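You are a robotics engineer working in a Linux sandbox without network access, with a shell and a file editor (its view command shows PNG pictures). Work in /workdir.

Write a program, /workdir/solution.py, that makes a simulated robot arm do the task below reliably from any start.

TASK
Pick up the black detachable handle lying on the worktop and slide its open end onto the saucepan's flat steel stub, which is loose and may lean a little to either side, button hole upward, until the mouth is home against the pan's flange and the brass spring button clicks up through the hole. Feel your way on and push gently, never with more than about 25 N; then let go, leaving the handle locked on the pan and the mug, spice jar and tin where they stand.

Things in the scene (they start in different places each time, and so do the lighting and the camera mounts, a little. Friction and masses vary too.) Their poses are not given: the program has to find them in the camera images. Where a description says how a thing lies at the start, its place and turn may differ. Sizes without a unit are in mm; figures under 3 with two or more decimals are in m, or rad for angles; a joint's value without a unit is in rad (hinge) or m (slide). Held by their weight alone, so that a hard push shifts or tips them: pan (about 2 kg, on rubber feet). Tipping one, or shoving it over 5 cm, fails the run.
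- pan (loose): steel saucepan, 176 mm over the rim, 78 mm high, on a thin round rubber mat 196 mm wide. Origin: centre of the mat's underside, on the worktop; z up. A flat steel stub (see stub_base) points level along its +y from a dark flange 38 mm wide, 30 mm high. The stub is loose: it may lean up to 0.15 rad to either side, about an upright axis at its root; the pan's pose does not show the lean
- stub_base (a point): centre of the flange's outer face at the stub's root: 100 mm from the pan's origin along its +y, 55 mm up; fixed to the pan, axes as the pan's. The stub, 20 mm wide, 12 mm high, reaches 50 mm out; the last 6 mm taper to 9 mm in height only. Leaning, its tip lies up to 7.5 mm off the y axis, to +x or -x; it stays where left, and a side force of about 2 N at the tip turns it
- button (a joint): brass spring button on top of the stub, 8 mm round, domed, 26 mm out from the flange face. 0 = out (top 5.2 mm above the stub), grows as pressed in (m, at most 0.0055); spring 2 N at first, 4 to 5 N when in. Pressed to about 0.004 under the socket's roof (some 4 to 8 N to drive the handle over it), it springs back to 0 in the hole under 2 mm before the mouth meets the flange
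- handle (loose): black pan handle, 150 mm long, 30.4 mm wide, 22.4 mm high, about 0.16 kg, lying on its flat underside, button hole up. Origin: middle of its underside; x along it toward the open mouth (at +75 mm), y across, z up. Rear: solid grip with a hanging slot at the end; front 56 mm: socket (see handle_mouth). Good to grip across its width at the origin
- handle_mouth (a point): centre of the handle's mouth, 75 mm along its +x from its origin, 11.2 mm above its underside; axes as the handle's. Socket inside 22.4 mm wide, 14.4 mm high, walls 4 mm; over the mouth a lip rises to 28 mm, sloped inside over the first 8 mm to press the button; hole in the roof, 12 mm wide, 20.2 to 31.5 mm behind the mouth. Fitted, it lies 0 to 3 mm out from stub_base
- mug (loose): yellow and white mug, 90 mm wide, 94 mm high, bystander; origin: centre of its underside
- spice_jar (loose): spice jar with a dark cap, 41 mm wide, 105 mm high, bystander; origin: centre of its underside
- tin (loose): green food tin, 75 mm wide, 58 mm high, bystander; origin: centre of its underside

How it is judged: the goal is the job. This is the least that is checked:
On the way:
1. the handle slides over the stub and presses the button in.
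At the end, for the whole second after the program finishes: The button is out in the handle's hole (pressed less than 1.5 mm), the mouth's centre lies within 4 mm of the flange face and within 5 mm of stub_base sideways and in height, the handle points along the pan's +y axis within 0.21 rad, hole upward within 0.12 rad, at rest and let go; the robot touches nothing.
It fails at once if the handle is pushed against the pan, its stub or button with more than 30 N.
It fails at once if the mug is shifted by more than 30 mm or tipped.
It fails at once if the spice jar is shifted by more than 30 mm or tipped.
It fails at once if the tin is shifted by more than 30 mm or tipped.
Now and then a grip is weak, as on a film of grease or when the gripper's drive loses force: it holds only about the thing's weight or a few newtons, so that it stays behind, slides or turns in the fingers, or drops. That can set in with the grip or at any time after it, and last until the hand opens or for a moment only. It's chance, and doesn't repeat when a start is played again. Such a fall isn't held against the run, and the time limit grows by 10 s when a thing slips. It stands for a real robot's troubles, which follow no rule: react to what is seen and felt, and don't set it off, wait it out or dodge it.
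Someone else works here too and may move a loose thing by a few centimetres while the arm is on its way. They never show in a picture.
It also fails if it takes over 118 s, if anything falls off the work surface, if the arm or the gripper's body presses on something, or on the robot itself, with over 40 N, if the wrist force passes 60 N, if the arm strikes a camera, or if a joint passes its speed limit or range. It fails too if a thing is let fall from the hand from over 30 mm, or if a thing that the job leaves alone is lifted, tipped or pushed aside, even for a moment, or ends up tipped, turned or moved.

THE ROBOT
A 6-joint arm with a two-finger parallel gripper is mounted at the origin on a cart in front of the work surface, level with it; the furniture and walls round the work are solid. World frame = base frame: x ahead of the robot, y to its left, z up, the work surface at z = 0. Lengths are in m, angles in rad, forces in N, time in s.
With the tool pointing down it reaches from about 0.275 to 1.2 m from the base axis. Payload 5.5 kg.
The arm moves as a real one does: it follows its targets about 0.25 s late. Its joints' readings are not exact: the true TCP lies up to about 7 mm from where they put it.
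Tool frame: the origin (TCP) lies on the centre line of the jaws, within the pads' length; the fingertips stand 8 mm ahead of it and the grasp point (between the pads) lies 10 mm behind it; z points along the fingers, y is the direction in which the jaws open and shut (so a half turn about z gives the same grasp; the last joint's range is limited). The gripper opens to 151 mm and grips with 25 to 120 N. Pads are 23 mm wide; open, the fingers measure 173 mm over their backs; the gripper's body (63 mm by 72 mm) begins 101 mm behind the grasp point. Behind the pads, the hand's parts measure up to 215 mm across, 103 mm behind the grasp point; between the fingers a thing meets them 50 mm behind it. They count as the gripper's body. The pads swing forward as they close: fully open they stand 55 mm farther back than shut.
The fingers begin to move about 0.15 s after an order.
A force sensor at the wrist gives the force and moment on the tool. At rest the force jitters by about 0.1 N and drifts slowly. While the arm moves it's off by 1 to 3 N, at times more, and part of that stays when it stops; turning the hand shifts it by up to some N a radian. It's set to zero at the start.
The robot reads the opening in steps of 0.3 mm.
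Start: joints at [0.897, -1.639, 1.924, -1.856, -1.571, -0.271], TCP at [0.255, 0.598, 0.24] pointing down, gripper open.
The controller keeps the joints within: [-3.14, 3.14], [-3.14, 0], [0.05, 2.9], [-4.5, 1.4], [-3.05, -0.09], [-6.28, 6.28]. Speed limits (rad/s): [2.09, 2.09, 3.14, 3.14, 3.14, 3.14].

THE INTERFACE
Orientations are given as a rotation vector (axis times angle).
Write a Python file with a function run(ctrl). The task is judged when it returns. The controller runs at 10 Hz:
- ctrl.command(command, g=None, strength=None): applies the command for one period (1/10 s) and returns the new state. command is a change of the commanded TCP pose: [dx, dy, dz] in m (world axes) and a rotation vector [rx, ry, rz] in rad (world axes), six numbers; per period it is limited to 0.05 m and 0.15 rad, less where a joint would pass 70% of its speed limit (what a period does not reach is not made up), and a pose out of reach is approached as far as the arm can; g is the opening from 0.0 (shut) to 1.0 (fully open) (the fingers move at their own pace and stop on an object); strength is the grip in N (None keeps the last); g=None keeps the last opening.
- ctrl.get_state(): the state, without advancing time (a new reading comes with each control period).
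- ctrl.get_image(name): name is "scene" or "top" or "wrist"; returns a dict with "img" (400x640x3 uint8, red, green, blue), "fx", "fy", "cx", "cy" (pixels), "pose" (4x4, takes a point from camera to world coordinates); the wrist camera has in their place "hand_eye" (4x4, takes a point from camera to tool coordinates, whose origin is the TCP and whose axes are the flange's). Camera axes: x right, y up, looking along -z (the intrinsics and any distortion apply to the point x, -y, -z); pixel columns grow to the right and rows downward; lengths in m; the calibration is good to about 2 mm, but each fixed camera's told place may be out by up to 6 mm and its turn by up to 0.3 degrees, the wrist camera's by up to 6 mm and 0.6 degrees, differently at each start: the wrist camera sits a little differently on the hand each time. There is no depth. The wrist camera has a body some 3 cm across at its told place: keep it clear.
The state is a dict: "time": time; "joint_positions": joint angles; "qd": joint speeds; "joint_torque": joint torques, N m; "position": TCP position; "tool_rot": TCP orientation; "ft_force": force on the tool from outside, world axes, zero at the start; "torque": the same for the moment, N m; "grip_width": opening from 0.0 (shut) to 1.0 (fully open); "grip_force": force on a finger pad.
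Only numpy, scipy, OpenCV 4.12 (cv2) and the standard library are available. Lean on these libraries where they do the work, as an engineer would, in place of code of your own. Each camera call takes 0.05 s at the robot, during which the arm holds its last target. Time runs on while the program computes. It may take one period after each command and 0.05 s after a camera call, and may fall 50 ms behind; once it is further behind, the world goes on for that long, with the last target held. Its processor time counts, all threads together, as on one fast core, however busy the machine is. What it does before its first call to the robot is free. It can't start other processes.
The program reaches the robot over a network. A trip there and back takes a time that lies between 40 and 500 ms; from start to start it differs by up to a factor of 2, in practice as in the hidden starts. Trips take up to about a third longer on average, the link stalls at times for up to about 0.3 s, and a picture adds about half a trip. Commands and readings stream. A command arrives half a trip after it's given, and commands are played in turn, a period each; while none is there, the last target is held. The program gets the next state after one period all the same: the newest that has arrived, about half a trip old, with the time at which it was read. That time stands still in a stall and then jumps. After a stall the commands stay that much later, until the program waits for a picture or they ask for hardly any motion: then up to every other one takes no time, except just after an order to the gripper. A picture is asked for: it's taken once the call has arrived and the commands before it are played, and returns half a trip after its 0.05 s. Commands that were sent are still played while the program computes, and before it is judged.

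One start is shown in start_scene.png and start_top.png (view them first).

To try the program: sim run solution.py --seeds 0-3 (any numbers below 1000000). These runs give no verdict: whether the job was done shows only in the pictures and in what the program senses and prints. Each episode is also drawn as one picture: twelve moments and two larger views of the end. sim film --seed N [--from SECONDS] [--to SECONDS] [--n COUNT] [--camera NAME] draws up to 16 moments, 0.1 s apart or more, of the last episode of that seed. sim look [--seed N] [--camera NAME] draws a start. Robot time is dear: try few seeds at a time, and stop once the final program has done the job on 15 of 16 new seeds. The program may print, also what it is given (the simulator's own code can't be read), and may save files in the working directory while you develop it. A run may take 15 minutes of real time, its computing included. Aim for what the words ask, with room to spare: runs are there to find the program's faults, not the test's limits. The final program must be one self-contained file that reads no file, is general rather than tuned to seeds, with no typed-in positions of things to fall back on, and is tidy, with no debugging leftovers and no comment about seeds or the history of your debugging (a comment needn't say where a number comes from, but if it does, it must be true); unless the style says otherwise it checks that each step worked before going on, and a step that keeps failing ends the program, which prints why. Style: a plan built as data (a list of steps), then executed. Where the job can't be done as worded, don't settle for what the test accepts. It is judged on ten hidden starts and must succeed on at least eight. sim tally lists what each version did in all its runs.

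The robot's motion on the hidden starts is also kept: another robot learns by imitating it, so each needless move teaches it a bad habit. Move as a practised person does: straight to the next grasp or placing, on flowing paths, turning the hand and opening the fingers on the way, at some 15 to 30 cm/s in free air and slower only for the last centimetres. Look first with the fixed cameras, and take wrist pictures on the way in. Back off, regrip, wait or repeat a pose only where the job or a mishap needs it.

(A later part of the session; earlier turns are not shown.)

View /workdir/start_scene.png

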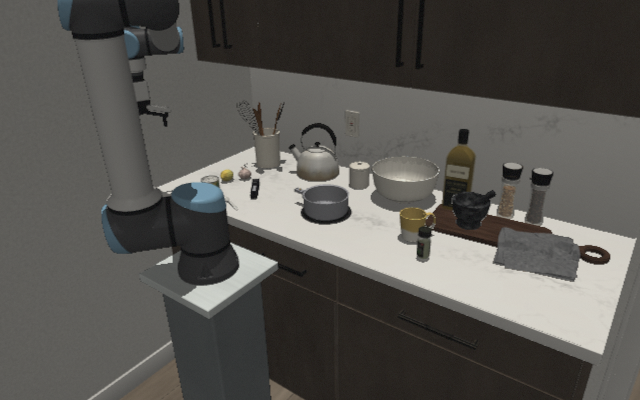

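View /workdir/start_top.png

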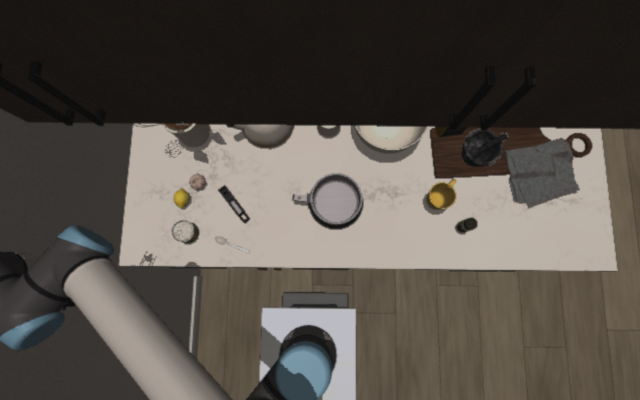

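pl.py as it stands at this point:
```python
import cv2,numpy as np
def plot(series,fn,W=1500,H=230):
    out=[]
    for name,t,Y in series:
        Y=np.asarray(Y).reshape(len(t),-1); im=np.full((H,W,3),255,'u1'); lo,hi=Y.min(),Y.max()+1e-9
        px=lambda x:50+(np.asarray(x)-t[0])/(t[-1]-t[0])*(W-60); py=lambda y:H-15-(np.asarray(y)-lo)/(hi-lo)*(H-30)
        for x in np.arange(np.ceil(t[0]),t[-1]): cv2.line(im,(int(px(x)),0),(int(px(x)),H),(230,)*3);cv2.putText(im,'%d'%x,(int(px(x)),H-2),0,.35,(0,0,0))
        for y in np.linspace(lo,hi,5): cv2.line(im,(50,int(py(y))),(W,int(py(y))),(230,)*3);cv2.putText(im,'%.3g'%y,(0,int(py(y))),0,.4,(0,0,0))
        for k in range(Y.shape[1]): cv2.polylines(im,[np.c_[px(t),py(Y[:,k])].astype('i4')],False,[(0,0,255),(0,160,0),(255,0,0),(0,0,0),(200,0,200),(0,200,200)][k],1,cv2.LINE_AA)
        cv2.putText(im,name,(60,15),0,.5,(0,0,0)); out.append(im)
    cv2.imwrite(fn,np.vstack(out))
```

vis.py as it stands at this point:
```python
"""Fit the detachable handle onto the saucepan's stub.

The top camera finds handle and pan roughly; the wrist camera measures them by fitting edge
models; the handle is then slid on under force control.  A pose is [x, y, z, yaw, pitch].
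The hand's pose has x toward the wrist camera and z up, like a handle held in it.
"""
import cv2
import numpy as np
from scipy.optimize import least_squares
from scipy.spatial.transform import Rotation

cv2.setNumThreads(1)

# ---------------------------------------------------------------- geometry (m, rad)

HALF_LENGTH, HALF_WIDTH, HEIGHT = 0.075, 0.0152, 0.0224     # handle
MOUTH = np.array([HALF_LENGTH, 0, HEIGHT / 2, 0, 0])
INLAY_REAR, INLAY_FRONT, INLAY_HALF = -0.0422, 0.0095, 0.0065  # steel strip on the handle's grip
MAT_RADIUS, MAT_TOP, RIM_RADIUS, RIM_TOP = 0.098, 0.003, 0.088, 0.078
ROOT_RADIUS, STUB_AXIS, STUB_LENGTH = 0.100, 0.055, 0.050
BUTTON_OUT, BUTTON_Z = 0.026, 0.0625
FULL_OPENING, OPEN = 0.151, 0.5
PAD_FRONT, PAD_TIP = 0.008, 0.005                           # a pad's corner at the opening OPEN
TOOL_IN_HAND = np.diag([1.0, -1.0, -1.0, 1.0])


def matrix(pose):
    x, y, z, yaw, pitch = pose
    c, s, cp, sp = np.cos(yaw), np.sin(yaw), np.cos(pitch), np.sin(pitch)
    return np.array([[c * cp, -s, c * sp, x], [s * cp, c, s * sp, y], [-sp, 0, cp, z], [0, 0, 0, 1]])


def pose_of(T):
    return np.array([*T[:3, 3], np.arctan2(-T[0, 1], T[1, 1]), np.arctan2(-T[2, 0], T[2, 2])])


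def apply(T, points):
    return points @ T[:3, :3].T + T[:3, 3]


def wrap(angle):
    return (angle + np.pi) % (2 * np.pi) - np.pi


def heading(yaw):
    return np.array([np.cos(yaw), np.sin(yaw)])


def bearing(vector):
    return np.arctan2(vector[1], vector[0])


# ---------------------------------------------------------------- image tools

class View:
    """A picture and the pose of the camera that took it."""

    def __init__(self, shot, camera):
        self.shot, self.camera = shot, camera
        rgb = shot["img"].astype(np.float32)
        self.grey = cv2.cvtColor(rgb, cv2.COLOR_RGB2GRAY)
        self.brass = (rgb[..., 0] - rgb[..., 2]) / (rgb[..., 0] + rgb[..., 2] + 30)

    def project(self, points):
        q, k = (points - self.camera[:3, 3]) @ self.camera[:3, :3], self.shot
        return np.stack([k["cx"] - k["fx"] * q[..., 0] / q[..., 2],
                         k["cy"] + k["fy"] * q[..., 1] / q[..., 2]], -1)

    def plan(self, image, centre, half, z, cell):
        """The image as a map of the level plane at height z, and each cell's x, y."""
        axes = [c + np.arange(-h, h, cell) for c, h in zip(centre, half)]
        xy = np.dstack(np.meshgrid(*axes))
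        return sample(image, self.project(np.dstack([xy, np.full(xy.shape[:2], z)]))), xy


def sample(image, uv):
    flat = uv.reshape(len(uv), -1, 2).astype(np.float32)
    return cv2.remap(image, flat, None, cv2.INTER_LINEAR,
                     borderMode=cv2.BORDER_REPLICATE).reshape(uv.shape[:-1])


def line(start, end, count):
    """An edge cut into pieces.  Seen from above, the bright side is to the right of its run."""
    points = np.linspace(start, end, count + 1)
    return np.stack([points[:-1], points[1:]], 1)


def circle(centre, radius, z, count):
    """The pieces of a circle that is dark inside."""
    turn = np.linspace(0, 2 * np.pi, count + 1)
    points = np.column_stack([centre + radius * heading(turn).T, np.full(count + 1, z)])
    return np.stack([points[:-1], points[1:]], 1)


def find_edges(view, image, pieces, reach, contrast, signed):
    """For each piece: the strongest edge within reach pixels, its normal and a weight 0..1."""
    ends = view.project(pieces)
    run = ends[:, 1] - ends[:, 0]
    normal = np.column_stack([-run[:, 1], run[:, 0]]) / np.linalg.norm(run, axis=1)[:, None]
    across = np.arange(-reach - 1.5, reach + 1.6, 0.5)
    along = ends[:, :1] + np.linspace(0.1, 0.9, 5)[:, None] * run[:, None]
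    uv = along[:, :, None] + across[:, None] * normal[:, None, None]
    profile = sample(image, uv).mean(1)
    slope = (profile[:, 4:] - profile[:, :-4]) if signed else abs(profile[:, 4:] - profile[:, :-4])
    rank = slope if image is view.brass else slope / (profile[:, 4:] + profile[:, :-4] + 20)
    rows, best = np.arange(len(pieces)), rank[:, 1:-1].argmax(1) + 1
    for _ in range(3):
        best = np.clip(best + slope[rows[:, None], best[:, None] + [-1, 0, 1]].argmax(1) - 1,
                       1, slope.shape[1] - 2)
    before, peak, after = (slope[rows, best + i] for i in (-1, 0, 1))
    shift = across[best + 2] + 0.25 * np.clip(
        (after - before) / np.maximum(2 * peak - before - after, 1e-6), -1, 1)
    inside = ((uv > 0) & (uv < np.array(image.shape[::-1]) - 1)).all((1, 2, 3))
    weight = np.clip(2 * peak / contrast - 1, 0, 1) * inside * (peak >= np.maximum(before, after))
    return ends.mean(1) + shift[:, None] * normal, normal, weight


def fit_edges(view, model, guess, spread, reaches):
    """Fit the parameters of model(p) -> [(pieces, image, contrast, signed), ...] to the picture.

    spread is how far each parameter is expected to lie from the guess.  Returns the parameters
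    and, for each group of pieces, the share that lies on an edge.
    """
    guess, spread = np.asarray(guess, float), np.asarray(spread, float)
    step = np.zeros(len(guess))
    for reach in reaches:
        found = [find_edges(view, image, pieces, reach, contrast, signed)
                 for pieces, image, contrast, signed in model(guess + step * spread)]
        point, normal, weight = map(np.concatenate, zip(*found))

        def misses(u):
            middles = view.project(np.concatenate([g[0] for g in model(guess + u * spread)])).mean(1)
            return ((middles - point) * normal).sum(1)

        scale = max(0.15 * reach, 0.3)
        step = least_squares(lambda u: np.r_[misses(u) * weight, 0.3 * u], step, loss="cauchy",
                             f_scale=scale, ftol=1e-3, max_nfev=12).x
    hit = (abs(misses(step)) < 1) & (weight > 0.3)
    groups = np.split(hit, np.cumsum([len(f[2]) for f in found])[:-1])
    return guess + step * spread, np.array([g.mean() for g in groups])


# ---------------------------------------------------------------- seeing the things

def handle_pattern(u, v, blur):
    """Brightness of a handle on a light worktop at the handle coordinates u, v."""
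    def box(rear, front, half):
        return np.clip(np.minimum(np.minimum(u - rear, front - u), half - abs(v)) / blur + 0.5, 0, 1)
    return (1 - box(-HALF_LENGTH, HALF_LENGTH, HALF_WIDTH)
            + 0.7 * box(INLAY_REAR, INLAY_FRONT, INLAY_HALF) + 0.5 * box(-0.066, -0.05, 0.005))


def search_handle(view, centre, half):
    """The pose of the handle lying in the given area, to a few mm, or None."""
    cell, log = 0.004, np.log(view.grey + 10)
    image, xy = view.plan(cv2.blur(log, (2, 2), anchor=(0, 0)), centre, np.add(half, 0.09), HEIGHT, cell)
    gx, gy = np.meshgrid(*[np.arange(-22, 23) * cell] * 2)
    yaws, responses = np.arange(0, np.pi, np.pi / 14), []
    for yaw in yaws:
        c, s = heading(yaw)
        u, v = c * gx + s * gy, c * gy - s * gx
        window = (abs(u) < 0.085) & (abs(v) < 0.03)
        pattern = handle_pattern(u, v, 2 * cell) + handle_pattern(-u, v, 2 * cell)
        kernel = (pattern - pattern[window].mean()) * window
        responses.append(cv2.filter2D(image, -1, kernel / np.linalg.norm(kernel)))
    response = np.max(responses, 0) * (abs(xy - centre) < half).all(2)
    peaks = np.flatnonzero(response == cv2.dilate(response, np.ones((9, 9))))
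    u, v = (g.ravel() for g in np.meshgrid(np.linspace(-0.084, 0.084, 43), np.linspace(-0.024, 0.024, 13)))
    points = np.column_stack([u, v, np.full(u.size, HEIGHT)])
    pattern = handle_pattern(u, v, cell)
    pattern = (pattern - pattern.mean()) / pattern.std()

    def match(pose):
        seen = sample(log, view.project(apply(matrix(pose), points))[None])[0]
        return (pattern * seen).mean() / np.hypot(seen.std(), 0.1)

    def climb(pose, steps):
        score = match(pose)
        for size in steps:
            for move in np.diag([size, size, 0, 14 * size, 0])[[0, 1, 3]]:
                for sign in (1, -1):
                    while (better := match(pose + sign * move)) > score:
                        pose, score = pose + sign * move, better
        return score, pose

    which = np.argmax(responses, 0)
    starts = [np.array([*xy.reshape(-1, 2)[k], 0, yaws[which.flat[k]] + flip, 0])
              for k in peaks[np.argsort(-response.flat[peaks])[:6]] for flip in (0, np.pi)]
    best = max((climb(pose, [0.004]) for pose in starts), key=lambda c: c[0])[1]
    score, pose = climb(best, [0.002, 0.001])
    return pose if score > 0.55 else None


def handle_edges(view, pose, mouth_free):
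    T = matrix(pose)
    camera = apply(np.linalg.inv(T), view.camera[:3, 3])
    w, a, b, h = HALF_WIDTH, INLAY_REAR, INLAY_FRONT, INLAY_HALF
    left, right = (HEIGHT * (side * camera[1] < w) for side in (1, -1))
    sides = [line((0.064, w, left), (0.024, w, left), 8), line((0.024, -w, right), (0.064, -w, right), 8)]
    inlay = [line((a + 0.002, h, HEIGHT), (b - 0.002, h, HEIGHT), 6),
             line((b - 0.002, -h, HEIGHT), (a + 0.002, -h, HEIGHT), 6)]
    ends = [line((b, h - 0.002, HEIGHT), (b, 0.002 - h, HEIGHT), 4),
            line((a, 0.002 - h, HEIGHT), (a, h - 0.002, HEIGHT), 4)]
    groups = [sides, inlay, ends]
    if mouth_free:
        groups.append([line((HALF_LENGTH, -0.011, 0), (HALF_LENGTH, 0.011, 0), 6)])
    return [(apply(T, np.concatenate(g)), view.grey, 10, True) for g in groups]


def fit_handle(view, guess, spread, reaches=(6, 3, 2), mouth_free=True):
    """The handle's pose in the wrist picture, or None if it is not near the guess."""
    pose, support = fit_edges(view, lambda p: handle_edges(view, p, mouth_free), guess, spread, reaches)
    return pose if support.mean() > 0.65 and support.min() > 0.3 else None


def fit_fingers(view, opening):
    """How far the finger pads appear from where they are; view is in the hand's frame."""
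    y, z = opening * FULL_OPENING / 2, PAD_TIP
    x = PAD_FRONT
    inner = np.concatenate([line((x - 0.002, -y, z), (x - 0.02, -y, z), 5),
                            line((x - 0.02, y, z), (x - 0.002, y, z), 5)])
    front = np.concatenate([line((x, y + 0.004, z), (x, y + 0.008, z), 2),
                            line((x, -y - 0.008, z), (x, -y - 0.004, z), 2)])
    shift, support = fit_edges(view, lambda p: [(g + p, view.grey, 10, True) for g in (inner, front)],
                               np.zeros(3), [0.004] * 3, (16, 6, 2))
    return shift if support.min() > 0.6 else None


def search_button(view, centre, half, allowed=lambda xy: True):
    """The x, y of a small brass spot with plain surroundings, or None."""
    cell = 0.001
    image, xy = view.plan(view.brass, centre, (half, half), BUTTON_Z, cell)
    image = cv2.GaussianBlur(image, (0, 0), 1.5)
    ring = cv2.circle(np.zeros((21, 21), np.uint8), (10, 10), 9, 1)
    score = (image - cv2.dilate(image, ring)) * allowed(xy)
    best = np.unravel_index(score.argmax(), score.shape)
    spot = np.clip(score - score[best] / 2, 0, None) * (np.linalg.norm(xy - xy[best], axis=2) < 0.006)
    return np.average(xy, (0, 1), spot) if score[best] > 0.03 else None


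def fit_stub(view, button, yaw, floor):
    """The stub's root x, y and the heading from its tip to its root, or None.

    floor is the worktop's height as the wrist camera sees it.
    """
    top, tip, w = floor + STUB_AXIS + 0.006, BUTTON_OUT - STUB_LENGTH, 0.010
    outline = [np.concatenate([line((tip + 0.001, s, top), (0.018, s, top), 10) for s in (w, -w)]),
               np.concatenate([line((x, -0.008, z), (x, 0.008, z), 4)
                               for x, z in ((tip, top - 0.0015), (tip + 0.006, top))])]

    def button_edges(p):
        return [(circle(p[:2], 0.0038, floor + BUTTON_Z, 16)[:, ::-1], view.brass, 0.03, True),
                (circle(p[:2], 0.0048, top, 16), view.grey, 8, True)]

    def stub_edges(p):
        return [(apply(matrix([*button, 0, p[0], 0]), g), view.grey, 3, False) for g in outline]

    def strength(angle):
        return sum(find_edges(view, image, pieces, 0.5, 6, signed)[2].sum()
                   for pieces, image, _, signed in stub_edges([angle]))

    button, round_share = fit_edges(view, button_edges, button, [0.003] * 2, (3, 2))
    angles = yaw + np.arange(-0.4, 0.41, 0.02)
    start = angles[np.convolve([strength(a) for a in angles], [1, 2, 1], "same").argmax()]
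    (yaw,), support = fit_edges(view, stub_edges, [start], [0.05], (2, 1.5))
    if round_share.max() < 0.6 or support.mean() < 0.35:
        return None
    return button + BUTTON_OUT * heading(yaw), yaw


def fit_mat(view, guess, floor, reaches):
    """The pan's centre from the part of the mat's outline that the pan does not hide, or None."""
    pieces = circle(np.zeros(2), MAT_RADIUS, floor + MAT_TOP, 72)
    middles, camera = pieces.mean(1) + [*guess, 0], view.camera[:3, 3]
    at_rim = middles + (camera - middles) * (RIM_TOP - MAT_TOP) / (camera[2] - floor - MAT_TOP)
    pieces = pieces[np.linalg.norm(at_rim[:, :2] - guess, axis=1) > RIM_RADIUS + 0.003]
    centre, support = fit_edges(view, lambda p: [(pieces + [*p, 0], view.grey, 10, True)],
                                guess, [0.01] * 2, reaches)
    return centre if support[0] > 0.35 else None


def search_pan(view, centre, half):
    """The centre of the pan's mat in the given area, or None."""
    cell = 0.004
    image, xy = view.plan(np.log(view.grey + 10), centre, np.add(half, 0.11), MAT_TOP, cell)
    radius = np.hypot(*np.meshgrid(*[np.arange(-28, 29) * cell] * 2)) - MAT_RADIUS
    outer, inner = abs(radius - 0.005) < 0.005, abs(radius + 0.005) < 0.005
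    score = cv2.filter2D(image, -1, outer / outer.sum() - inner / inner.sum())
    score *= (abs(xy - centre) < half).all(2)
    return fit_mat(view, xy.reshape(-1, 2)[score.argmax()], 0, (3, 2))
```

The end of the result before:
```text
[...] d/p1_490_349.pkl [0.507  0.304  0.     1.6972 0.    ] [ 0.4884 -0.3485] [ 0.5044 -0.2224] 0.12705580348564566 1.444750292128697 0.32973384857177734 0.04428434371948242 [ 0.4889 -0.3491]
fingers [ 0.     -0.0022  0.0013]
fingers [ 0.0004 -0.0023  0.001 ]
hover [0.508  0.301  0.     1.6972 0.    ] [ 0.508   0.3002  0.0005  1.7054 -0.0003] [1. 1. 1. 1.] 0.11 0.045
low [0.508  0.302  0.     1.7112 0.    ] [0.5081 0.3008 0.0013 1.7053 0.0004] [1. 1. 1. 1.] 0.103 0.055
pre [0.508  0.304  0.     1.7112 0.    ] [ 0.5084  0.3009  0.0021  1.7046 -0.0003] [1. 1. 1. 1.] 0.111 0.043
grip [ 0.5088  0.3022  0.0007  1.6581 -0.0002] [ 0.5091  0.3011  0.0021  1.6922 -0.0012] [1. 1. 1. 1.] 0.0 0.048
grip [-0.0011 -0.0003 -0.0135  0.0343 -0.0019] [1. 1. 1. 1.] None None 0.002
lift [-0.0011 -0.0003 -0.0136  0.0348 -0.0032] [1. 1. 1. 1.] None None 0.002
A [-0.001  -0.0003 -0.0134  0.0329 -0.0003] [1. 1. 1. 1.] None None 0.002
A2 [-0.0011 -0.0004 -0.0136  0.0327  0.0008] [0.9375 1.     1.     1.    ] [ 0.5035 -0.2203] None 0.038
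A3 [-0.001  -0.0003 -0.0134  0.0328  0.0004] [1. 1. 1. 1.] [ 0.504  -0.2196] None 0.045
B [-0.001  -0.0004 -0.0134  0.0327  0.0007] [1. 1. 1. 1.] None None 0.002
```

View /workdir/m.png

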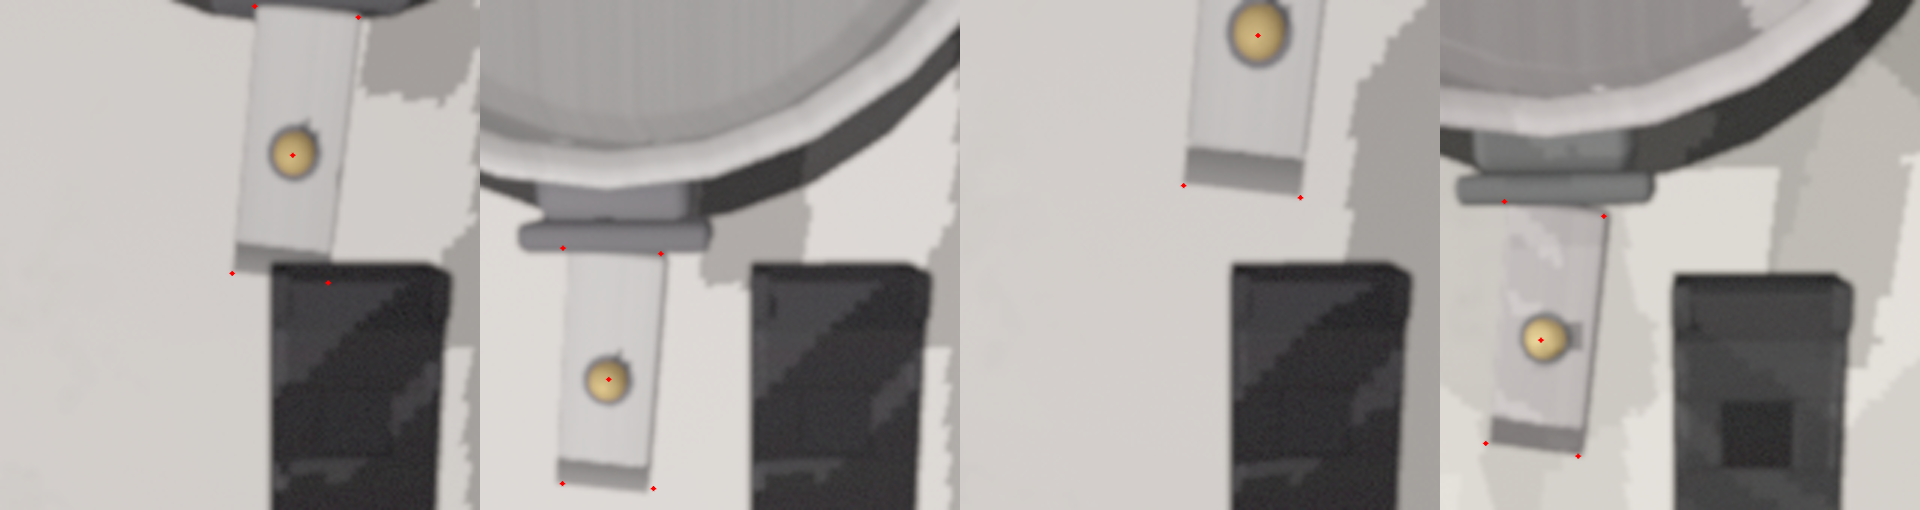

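```bash
cd /workdir; cat > t3.py <<'E'
from vis import *
from pl import plot
import vis,pickle,glob,time
np.set_printoptions(precision=4,suppress=True,linewidth=150)
IM=[];G=[];B=[]
for f,yaw,fl in zip(sorted(glob.glob('d/p1*')),(-1.80,-1.73,-1.64),(.0003,.0008,.0021)):
    P,_=pickle.load(open(f,'rb')); P={p['name']:p for p in P}
    p=P['hover']; he=TOOL_IN_HAND@p['hand_eye']; he[:3,3]-=fit_fingers(View(p,he),p['s']['grip_width'])
    for n in('A2','A3'):
        p=P[n];H=p['tool']@TOOL_IN_HAND; v=View(p,H@he); b=search_button(v,apply(H,np.array([.08,0,0]))[:2],.06)
        X,Y=np.meshgrid(np.arange(-.015,.015,.0001),np.arange(.03,-.03,-.0001))
        uv=v.project(apply(matrix([*b,fl+.061,yaw,0]),np.dstack([Y,-X,0*X]))).astype('f4')
        im=cv2.remap(p['img'][...,::-1].copy(),uv,None,cv2.INTER_CUBIC); im=np.clip((im-np.percentile(im,12)*.7)*200/(np.percentile(im,95)-np.percentile(im,12)*.7),0,255).astype('u1')
        for x in(50,150,250): im[::6,x]=(0,0,255)
        for y in(40,300,480,540): im[y,::6]=(0,0,255)
        IM.append(im)
        r=np.arange(0,.008,.0001); t=np.linspace(0,6.28,40)
        uv=v.project(np.dstack([b[0]+r[:,None]*np.cos(t),b[1]+r[:,None]*np.sin(t),fl+.061+0*r[:,None]*t]))
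        G.append(sample(v.grey,uv).mean(1));B.append(sample(v.brass,uv).mean(1))
plot([('g',r*1e3,np.array(G).T),('b',r*1e3,np.array(B).T)],'m0.png',W=1800)
cv2.imwrite('m.png',np.vstack([np.hstack(IM),cv2.imread('m0.png')]))
E
python3 t3.py
```

View /workdir/m.png

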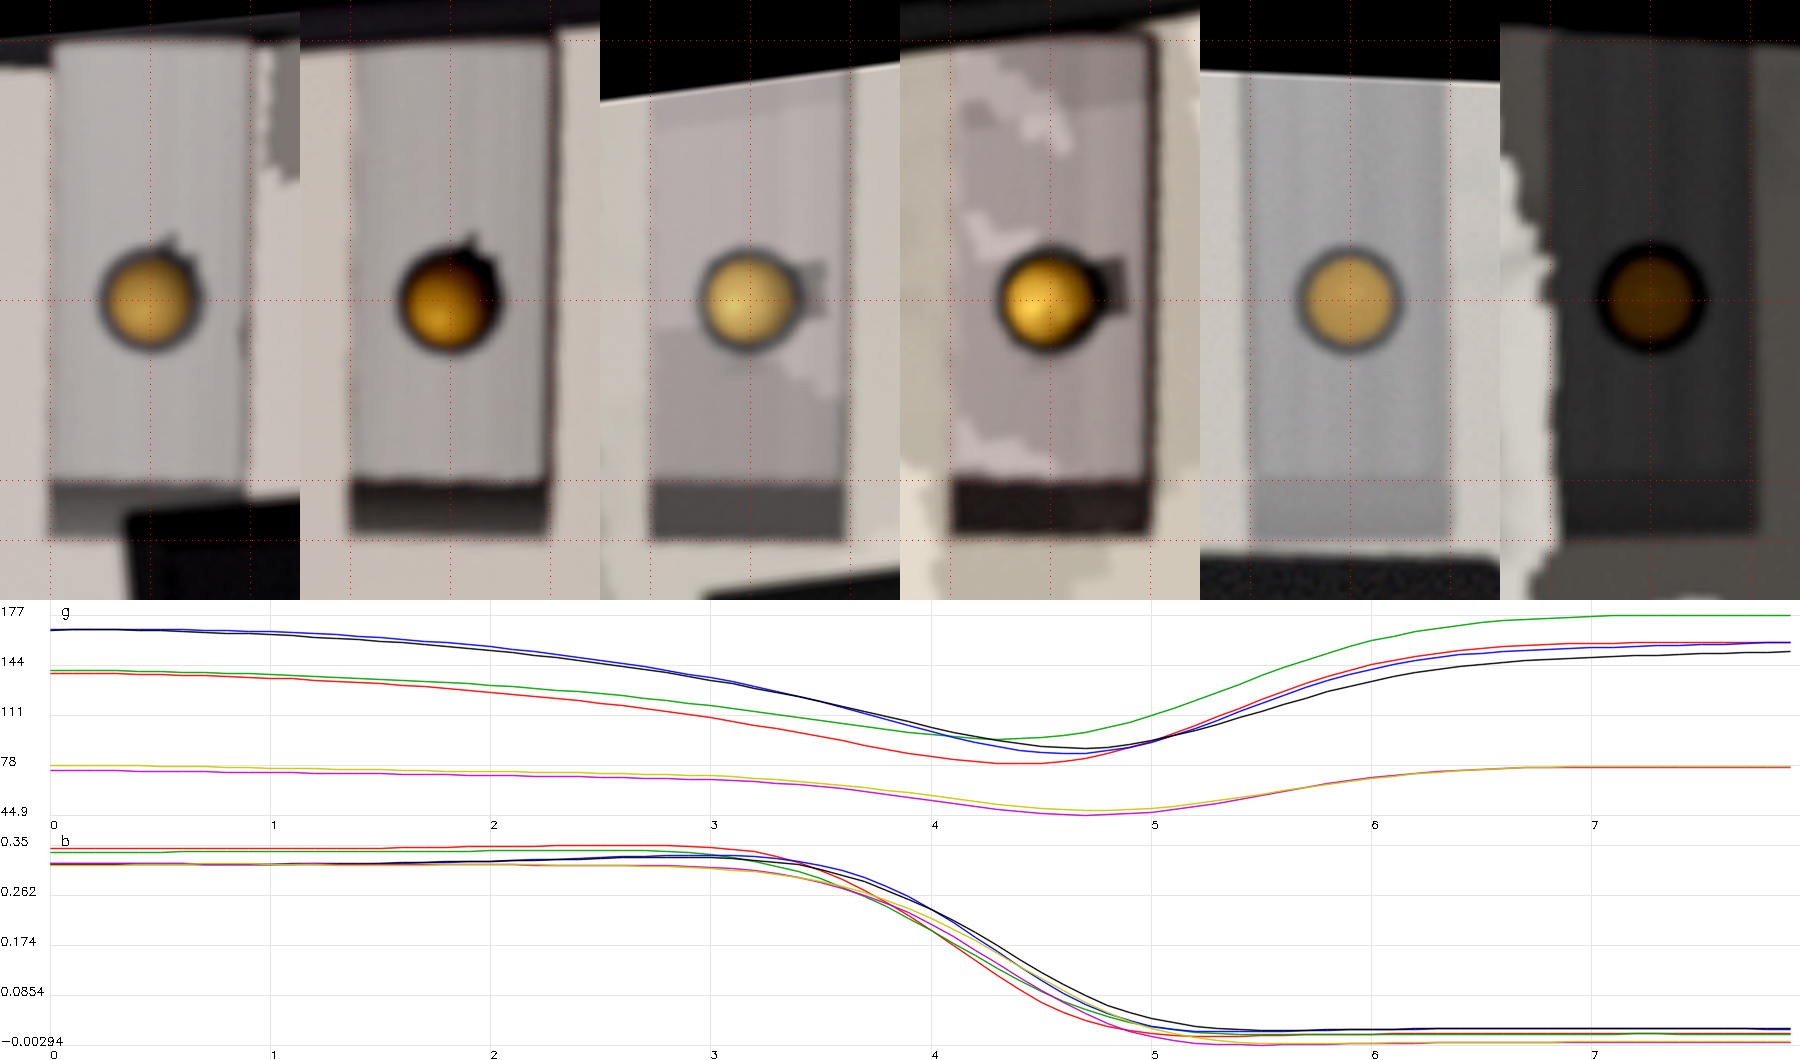

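```bash
cd /workdir; python3 - <<'E'
s=open('vis.py').read()
a=s.index("def fit_stub"); b=s.index("def fit_mat")
s=s[:a]+'''def fit_stub(view, button, yaw, floor):
    """The stub's root x, y and the heading from its tip to its root, or None.

    floor is the worktop's height as the wrist camera sees it.
    """
    top, tip, w = floor + STUB_AXIS + 0.006, BUTTON_OUT - STUB_LENGTH, 0.010
    sides = np.concatenate([line((tip + 0.001, y, top), (0.012, y, top), 10) for y in (w, -w)])
    bevel = np.concatenate([line((x, -0.008, z), (x, 0.008, z), 4)
                            for x, z in ((tip, top - 0.0015), (tip + 0.006, top))])
    shape = [(sides, view.grey, 3, False), (bevel, view.grey, 3, False),
             (circle(np.zeros(2), 0.00425, floor + BUTTON_Z, 12)[:, ::-1], view.brass, 0.05, True),
             (circle(np.zeros(2), 0.0054, top, 12), view.grey, 8, True)]

    def edges(p):
        return [(apply(matrix([p[0], p[1], 0, p[2], 0]), pieces), *rest) for pieces, *rest in shape]

    def strength(angle):
        return sum(find_edges(view, image, pieces, 1, 6, signed)[2].sum()
                   for pieces, image, _, signed in edges([*button, angle])[:2])

    angles = yaw + np.arange(-0.42, 0.43, 0.02)
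    start = angles[np.convolve([strength(a) for a in angles], [1, 2, 3, 2, 1], "same").argmax()]
    (*button, yaw), support = fit_edges(view, edges, [*button, start], [0.002, 0.002, 0.05], (2, 1.5))
    if support[2:].max() < 0.7 or support[:2].mean() < 0.35:
        return None
    return button + BUTTON_OUT * heading(yaw), yaw


'''+s[b:]
open('vis.py','w').write(s)
E
python3 t1.py | grep -E '^(A2|A3|B|  mat)' | cut -c1-3,60-
cat > ctl.py <<'E'


# ---------------------------------------------------------------- moving the arm

PERIOD = 0.1
SPEED, TURN_SPEED = 0.22, 1.0       # mean speeds in free air
GRIP_FORCE = 60
GRIP = np.array([0, 0, 0.014, 0, 0])    # the hand's pose on the handle
HOVER, CARRY = 0.062, 0.076         # hand above its grip pose; handle above the worktop
CUPBOARD_X, CUPBOARD_Z = 0.54, 0.035    # beyond this x the wrist clears the wall cupboard only below this z
WORKTOP = (0.47, 0.0), (0.2, 0.55)  # centre and half size of the area searched
STANDOFF = 0.004


class Mishap(Exception):
    """A step went wrong; the plan goes on from the step named in resume."""

    def __init__(self, why, resume):
        super().__init__(why)
        self.resume = resume


def ease(u):
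    u = np.clip(u, 0, 1)
    return u - np.sin(2 * np.pi * u) / (2 * np.pi)


def cruise(u):
    """Like ease, with a steady speed in the middle."""
    u, ramp = np.clip(u, 0, 1), 0.3
    edge = min(u, 1 - u)
    part = edge - ramp / 2 if edge > ramp else (edge - ramp / np.pi * np.sin(np.pi * edge / ramp)) / 2
    return part / (1 - ramp) if u <= 0.5 else 1 - part / (1 - ramp)


def clear_of_cupboard(pose):
    return np.array([min(pose[0], CUPBOARD_X), *pose[1:]])


class Arm:
    def __init__(self, ctrl):
        self.ctrl, self.state = ctrl, ctrl.get_state()
        self.target = pose_of(self.hand)
        self.camera_shift = None

    @property
    def hand(self):
        T = np.eye(4)
        T[:3, :3] = Rotation.from_rotvec(self.state["tool_rot"]).as_matrix()
        T[:3, 3] = self.state["position"]
        return T @ TOOL_IN_HAND

    @property
    def force(self):
        return np.asarray(self.state["ft_force"])

    def step(self, pose, opening=None):
        turn = Rotation.from_matrix(matrix(pose)[:3, :3] @ matrix(self.target)[:3, :3].T)
        self.state = self.ctrl.command([*(pose - self.target)[:3], *turn.as_rotvec()], opening, GRIP_FORCE)
        self.target = np.array(pose)

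    def move(self, poses, speed=SPEED, opening=None, watch=lambda: None):
        """Go through the poses in one motion: each leg sets off before the last has ended."""
        start = last = self.target
        legs, begin = [], 0.0
        for pose in poses:
            leg = pose - last
            leg[3] = wrap(leg[3])
            length = np.linalg.norm(leg[:3])
            duration = max(length / speed, abs(leg[3:]).max() / TURN_SPEED, 0.3 + 2 * np.sqrt(min(length, 0.1)))
            if legs:
                begin = sum(legs[-1][1:]) - 0.55 * min(duration, legs[-1][2])
            legs.append((leg, begin, duration))
            last = last + leg
        for t in np.arange(PERIOD, begin + duration + PERIOD, PERIOD):
            self.step(start + sum(leg * cruise((t - t0) / span) for leg, t0, span in legs), opening)
            watch()

    def wait(self, done, periods, opening=None):
        for _ in range(periods):
            self.step(self.target, opening)
            if done():
                return True
        return False

    def look_down(self):
        shot = self.ctrl.get_image("top")
        self.state = self.ctrl.get_state()
        return View(shot, shot["pose"])

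    def look(self):
        """A wrist picture, taken once the arm has caught up with its target."""
        self.wait(lambda: np.linalg.norm(self.state["position"] - self.target[:3]) < 0.0005, 3)
        shot = self.ctrl.get_image("wrist")
        self.state = self.ctrl.get_state()
        mount = TOOL_IN_HAND @ shot["hand_eye"]
        if self.camera_shift is None and abs(self.state["grip_width"] - OPEN) < 0.02:
            self.camera_shift = fit_fingers(View(shot, mount), self.state["grip_width"])
        if self.camera_shift is not None:
            mount[:3, 3] -= self.camera_shift
        return View(shot, self.hand @ mount)


# ---------------------------------------------------------------- the job

class Job:
    """What is known about the things, and the steps that act on them."""

    def __init__(self, ctrl):
        self.arm = Arm(ctrl)
        self.home = self.arm.target
        self.handle = None          # its pose while it is not held
        self.in_hand = None         # its place in the hand while it is
        self.pan_from_top = None    # the pan's centre as the top camera sees it
        self.pan_yaw = None         # heading from the flange to the pan's centre
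        self.root = self.stub_yaw = None
        self.floor = 0.0            # the worktop's height as the arm reads it
        self.level = 0.0            # the pitch at which a level handle is seen
        self.trim = np.zeros(2)     # sideways and upward correction found by feel
        self.on_stub = False

    # -- helpers

    def mouth(self):
        return pose_of(self.arm.hand @ self.in_hand @ matrix(MOUTH))

    def depth(self):
        """How far the mouth is past the stub's tip."""
        return STUB_LENGTH - (self.root - self.mouth()[:2]) @ heading(self.mouth()[3])

    def hand_for(self, depth, yaw, rise=0.0):
        """The hand pose that puts the mouth on a line through the stub's root."""
        xy = self.root - (STUB_LENGTH - depth) * heading(yaw) + self.trim[0] * heading(yaw + np.pi / 2)
        mouth = matrix([*xy, self.floor + STUB_AXIS + self.trim[1] + rise, yaw, self.level])
        return pose_of(mouth @ np.linalg.inv(self.in_hand @ matrix(MOUTH)))

    def holding(self):
        return 0.024 < self.arm.state["grip_width"] * FULL_OPENING < 0.036

    def watch_touch(self):
        if np.linalg.norm(self.arm.force) > 10:
            raise Mishap("the hand touched something on its way", "rise clear")

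    def watch_grip(self):
        if not self.holding():
            raise Mishap("the handle left the fingers", "let go")
        self.handle = pose_of(self.arm.hand @ self.in_hand)

    def watch_carry(self):
        self.watch_grip()
        if np.linalg.norm(self.arm.force) > 20:
            raise Mishap("the handle touched something on its way", "let go")

    def check_in_hand(self, view):
        """Measure the held handle again; return whether it has slipped."""
        self.watch_grip()
        pose = fit_handle(view, self.handle, [0.004, 0.004, 0.004, 0.04, 0.05], mouth_free=not self.on_stub)
        if pose is None:
            return True
        change = pose_of(np.linalg.inv(matrix(self.handle)) @ matrix(pose))
        self.handle, self.in_hand = pose, np.linalg.inv(self.arm.hand) @ matrix(pose)
        return np.linalg.norm(change[:3]) > 0.003 or abs(change[4]) > 0.05

    def sight_stub(self):
        """Measure handle and stub in one picture; return whether the stub was seen."""
        view = self.arm.look()
        if self.check_in_hand(view):
            raise Mishap("the handle slipped in the fingers", "let go")
        button = search_button(view, self.root - BUTTON_OUT * heading(self.stub_yaw), 0.07)
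        stub = None if button is None else fit_stub(view, button, self.pan_yaw, self.floor)
        if stub is not None:
            self.root, self.stub_yaw = stub
        return stub is not None

    # -- steps

    def survey(self):
        view = self.arm.look_down()
        self.handle, centre = search_handle(view, *WORKTOP, 0.6), search_pan(view, *WORKTOP)
        if self.handle is None or centre is None:
            raise Mishap("the top camera does not show both handle and pan", "stand back")
        button = search_button(view, centre, 0.15, lambda xy: abs(
            np.linalg.norm(xy - centre, axis=2) - ROOT_RADIUS - BUTTON_OUT) < 0.01)
        if button is None:
            raise Mishap("the top camera does not show the stub's button", "stand back")
        self.pan_from_top = centre
        self.pan_yaw = self.stub_yaw = bearing(centre - button)
        self.root = centre - ROOT_RADIUS * heading(self.pan_yaw)

    def reach(self):
        above = np.array([*self.handle[:2], self.floor + GRIP[2] + HOVER, self.handle[3], 0])
        self.arm.move([clear_of_cupboard(above)], opening=OPEN, watch=self.watch_touch)

    def sight_handle(self):
        view = self.arm.look()
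        rough = search_handle(view, self.handle[:2], (0.1, 0.1), 0.35)
        pose = None if rough is None else fit_handle(view, rough, [0.004, 0.004, 0.004, 0.04, 0.002])
        if pose is None:
            raise Mishap("no handle lying hole upward under the hand", "stand back")
        self.handle, self.floor = np.array([*pose[:4], 0]), pose[2]

    def grasp(self):
        arm = self.arm
        grip = pose_of(matrix(self.handle) @ matrix(GRIP))
        poses = [grip]
        if np.linalg.norm((grip - arm.target)[:2]) > 0.02 or abs(wrap(grip[3] - arm.target[3])) > 0.2:
            poses.insert(0, np.array([*grip[:2], min(grip[2] + 0.04, arm.target[2]), *grip[3:]]))
        arm.move(poses, speed=0.07, watch=self.watch_touch)
        arm.wait(lambda: arm.state["grip_width"] * FULL_OPENING < 0.036, 20, opening=0.0)
        view = arm.look()
        pose = fit_handle(view, self.handle, [0.004, 0.004, 0.003, 0.04, 0.02], (10, 4, 2), not self.on_stub)
        if pose is None or not self.holding():
            raise Mishap("the fingers did not close on the handle", "rise clear")
        self.handle, self.in_hand = pose, np.linalg.inv(arm.hand) @ matrix(pose)
        if self.on_stub:
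            return "slide on"
        self.floor, self.level = self.mouth()[2] - MOUTH[2], pose[4]

    def carry(self):
        arm = self.arm
        over = clear_of_cupboard(self.hand_for(-0.008, self.stub_yaw, CARRY + MOUTH[2] - STUB_AXIS))
        up = clear_of_cupboard([*arm.target[:2], over[2], *arm.target[3:]])
        arm.move([up, over], watch=self.watch_carry)

    def find_stub(self):
        arm = self.arm
        if self.sight_stub():
            self.pan_yaw += np.clip(wrap(self.pan_yaw - self.stub_yaw) * BUTTON_OUT / ROOT_RADIUS, -0.04, 0.04)
            return
        centre = search_pan(arm.look_down(), self.pan_from_top, (0.09, 0.09))
        moved = np.zeros(2) if centre is None else centre - self.pan_from_top
        self.pan_from_top = self.pan_from_top + moved
        self.root = self.root + (moved if np.linalg.norm(moved) > 0.008 else 0.015 * heading(self.pan_yaw))
        raise Mishap("the stub is not where it was expected", "carry")

    def line_up(self):
        arm = self.arm
        ready = self.hand_for(-STANDOFF, self.stub_yaw)
        poses = [ready]
        if self.depth() > -STANDOFF:
            poses.insert(0, np.array([*ready[:2], arm.target[2], *ready[3:]]))
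        arm.move(poses, speed=0.06, watch=self.watch_carry)
        if not self.sight_stub():
            raise Mishap("lost sight of the stub", "carry")
        if np.linalg.norm((self.hand_for(-STANDOFF, self.stub_yaw) - arm.target)[:3]) > 0.003:
            raise Mishap("the stub has moved", "line up")

    def slide_on(self):
        """Feel the handle onto the stub, turning the stub square to the flange on the way.

        The arm is a spring between its target and its reading, so where the handle may meet
        something the target is allowed only a small lead: this bounds the push at any delay.
        """
        arm = self.arm
        unloaded = arm.force.copy()
        depth, speed = self.depth(), 0.0
        for _ in range(200):
            reached = self.depth()
            yaw = self.stub_yaw + wrap(self.pan_yaw - self.stub_yaw) * ease((depth - 0.018) / 0.028)
            felt = (arm.force - unloaded) @ matrix([0, 0, 0, yaw, 0])[:3, :3]
            push = -felt[0]
            self.on_stub = self.on_stub or reached > 0.012
            self.watch_grip()
            if push > 4 and reached < 0.002:
                raise Mishap("the mouth butted against the stub's tip", "back off")
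            if push > 16 or (push > 7 and reached > STUB_LENGTH - 0.001) or reached > STUB_LENGTH + 0.002:
                return
            obstacle = 0.0 if reached < 0.001 else STUB_LENGTH - 0.001
            speed = min(speed + 0.006, 0.02, 0.006 + 2 * max(obstacle - depth, 0))
            depth = max(depth, min(depth + speed * PERIOD, max(reached, obstacle) + 0.0015))
            if reached > 0:
                excess = felt[1:] - np.clip(felt[1:], [-3, -3], [3, 6])
                self.trim = self.trim + np.clip(0.00001 * excess, -0.0001, 0.0001)
            arm.step(self.hand_for(depth, yaw))
        raise Mishap("the handle does not advance", "check lock")

    def check_lock(self):
        view = self.arm.look()
        slipped = self.check_in_hand(view)
        mouth = self.mouth()
        button = search_button(view, mouth[:2] - BUTTON_OUT * heading(mouth[3]), 0.02)
        centre = fit_mat(view, self.root + ROOT_RADIUS * heading(self.pan_yaw), self.floor, (14, 4, 2))
        print("lock", slipped, self.depth(), button is not None and (mouth[:2] - button) @ heading(mouth[3]),
              centre is not None and (np.linalg.norm(centre - mouth[:2]), wrap(bearing(centre - self.root) - self.pan_yaw)), self.trim)

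    def release(self):
        arm = self.arm
        if not arm.wait(lambda: arm.state["grip_width"] * FULL_OPENING > 0.038, 20, opening=OPEN):
            raise Mishap("the fingers do not open", "release")
        away = arm.target + [0, 0, 0.05, 0, 0]
        arm.move([clear_of_cupboard(away)])
        arm.look()


PLAN = [("survey", Job.survey), ("reach", Job.reach), ("sight handle", Job.sight_handle), ("grasp", Job.grasp),
        ("carry", Job.carry), ("find stub", Job.find_stub), ("line up", Job.line_up), ("slide on", Job.slide_on),
        ("check lock", Job.check_lock), ("release", Job.release)]


def run(ctrl):
    job = Job(ctrl)
    names = [n for n, _ in PLAN]
    i = 0
    for _ in range(20):
        if i == len(PLAN):
            return
        name, action = PLAN[i]
        try:
            action(job); i += 1
            print(name, round(job.arm.state["time"], 1), job.handle, job.root, job.stub_yaw, job.pan_yaw, job.floor)
        except Mishap as m:
            print(name, m)
            if m.resume not in names:
                job.arm.look(); return
            i = names.index(m.resume)
E
sed -i 's/def search_handle(view, centre, half):/def search_handle(view, centre, half, least_match):/; s/return pose if score > 0.55 else None/return pose if score > least_match else None/' vis.py
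cat > wrap.py <<'E'


import pickle as _pk
_run = run
class _Log:
    def __init__(s, c): s.c, s.L, s.P = c, [], []
    def get_state(s): return s.c.get_state()
    def command(s, a, g=None, st=None):
        r = s.c.command(a, g, st); s.L.append((np.array(a), g, r)); return r
    def get_image(s, n):
        r = s.c.get_image(n); s.P.append(dict(r, name=n, s=s.c.get_state())); return r
def run(ctrl):
    np.set_printoptions(precision=4, suppress=True, linewidth=160)
    c = _Log(ctrl)
    try: _run(c)
    finally:
        tag = '%06d' % (int(c.P[0]['img'].sum()) % 1000000); print('tag', tag)
        _pk.dump((c.P, c.L), open(f'd/r_{tag}.pkl', 'wb'))
E
cat vis.py ctl.py wrap.py > dev.py; sim run dev.py --seeds 0,1,2
```

```text
A2 [ 0.4373 -0.1352] (array([ 0.431 , -0.1603]), np.float64(-1.8158807372072214)) 0.036
A3 [ 0.4375 -0.1349] (array([ 0.4315, -0.1602]), np.float64(-1.8071279587966835)) 0.036
  mp.float64(-1.721715081277066), np.float64(-1.7082308414415515))
B [ 0.4378 -0.1355] (array([ 0.4315, -0.1604]), np.float64(-1.8172734246983975)) 0.036
A2 [ 0.4737 -0.2478] (array([ 0.4698, -0.2733]), np.float64(-1.7298476123480575)) 0.035
A3 [ 0.474 -0.247] (array([ 0.4703, -0.2729]), np.float64(-1.7102215981637636)) 0.036
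  mp.float64(-1.5979116299198455), np.float64(-1.5966601713687405))
B [one None 0.002
A2  1.     1.    ] [ 0.5035 -0.2203] (array([ 0.5023, -0.2463]), np.float64(-1.624971099755099)) 0.035
A3 [ 0.504  -0.2196] (array([ 0.5024, -0.2458]), np.float64(-1.6162762965618367)) 0.04
  mp.float64(-1.7078641963007506), np.float64(-1.7175280543684206))
B [one None 0.002
seed 0: ran (8.83 s, 0.34 s of it while the program computed)
  peaks (forces smoothed over 0.04 s; joint_speed as a share of its limit): {'wrist_N': 23.33, 'joint_speed': 0.28}
  printed:
    survey 0.4 [0.507  0.304  0.     1.6972 0.    ] [ 0.501  -0.2493] -1.6968423614610963 -1.6968423614610963 0.0
    reach 2.7 [0.507  0.304  0.     1.6972 0.    ] [ 0.501  -0.2493] -1.6968423614610963 -1.6968423614610963 0.0
    sight handle 3.6 [0.5087 0.3003 0.0002 1.7067 0.    ] [ 0.501  -0.2493] -1.6968423614610963 -1.6968423614610963 0.00018777773480187294
    grasp 6.3 [ 0.5096  0.3016  0.0019  1.7105 -0.0025] [ 0.501  -0.2493] -1.6968423614610963 -1.6968423614610963 0.0021310725730274756
    carry the handle touched something on its way
    tag 886655
seed 1: ran (8.32 s, 0.17 s of it while the program computed)
  peaks (forces smoothed over 0.04 s; joint_speed as a share of its limit): {'wrist_N': 22.72, 'joint_speed': 0.45}
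  printed:
    survey 0.3 [0.481  0.164  0.     2.5244 0.    ] [ 0.4749 -0.1567] -1.3978656361579942 -1.3978656361579942 0.0
    reach 2.8 [0.481  0.164  0.     2.5244 0.    ] [ 0.4749 -0.1567] -1.3978656361579942 -1.3978656361579942 0.0
    sight handle 3.5 [0.4959 0.1535 0.0009 2.529  0.    ] [ 0.4749 -0.1567] -1.3978656361579942 -1.3978656361579942 0.0009089743752655374
    grasp 6.1 [0.4959 0.1543 0.0021 2.5295 0.0013] [ 0.4749 -0.1567] -1.3978656361579942 -1.3978656361579942 0.0019797191585141146
    carry the handle touched something on its way
    tag 462728
seed 2: ran (11.52 s, 0.18 s of it while the program computed)
  peaks (forces smoothed over 0.04 s; joint_speed as a share of its limit): {'wrist_N': 17.42, 'joint_speed': 0.52}; upsets: ['handle was moved 19 mm at 2.3 s']
  printed:
    survey 0.3 [0.504  0.185  0.     2.1036 0.    ] [ 0.4868 -0.1518] -1.6747278135260306 -1.6747278135260306 0.0
    reach 2.8 [0.504  0.185  0.     2.1036 0.    ] [ 0.4868 -0.1518] -1.6747278135260306 -1.6747278135260306 0.0
    sight handle 3.5 [ 0.5263  0.171  -0.0012  2.1031  0.    ] [ 0.4868 -0.1518] -1.6747278135260306 -1.6747278135260306 -0.0011546564577092086
    grasp 6.0 [0.5264 0.1724 0.001  2.1048 0.0012] [ 0.4868 -0.1518] -1.6747278135260306 -1.6747278135260306 0.000913655074116445
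    carry 8.9 [ 0.5022 -0.0052  0.0768 -1.8628  0.0011] [ 0.4868 -0.1518] -1.6747278135260306 -1.6747278135260306 0.000913655074116445
    find stub the handle slipped in the fingers
    tag 169126
seed 0 drawn, picture: /workdir/pics/film_8_0.png
seed 1 drawn, picture: /workdir/pics/film_8_1.png
seed 2 drawn, picture: /workdir/pics/film_8_2.png
3 run
```

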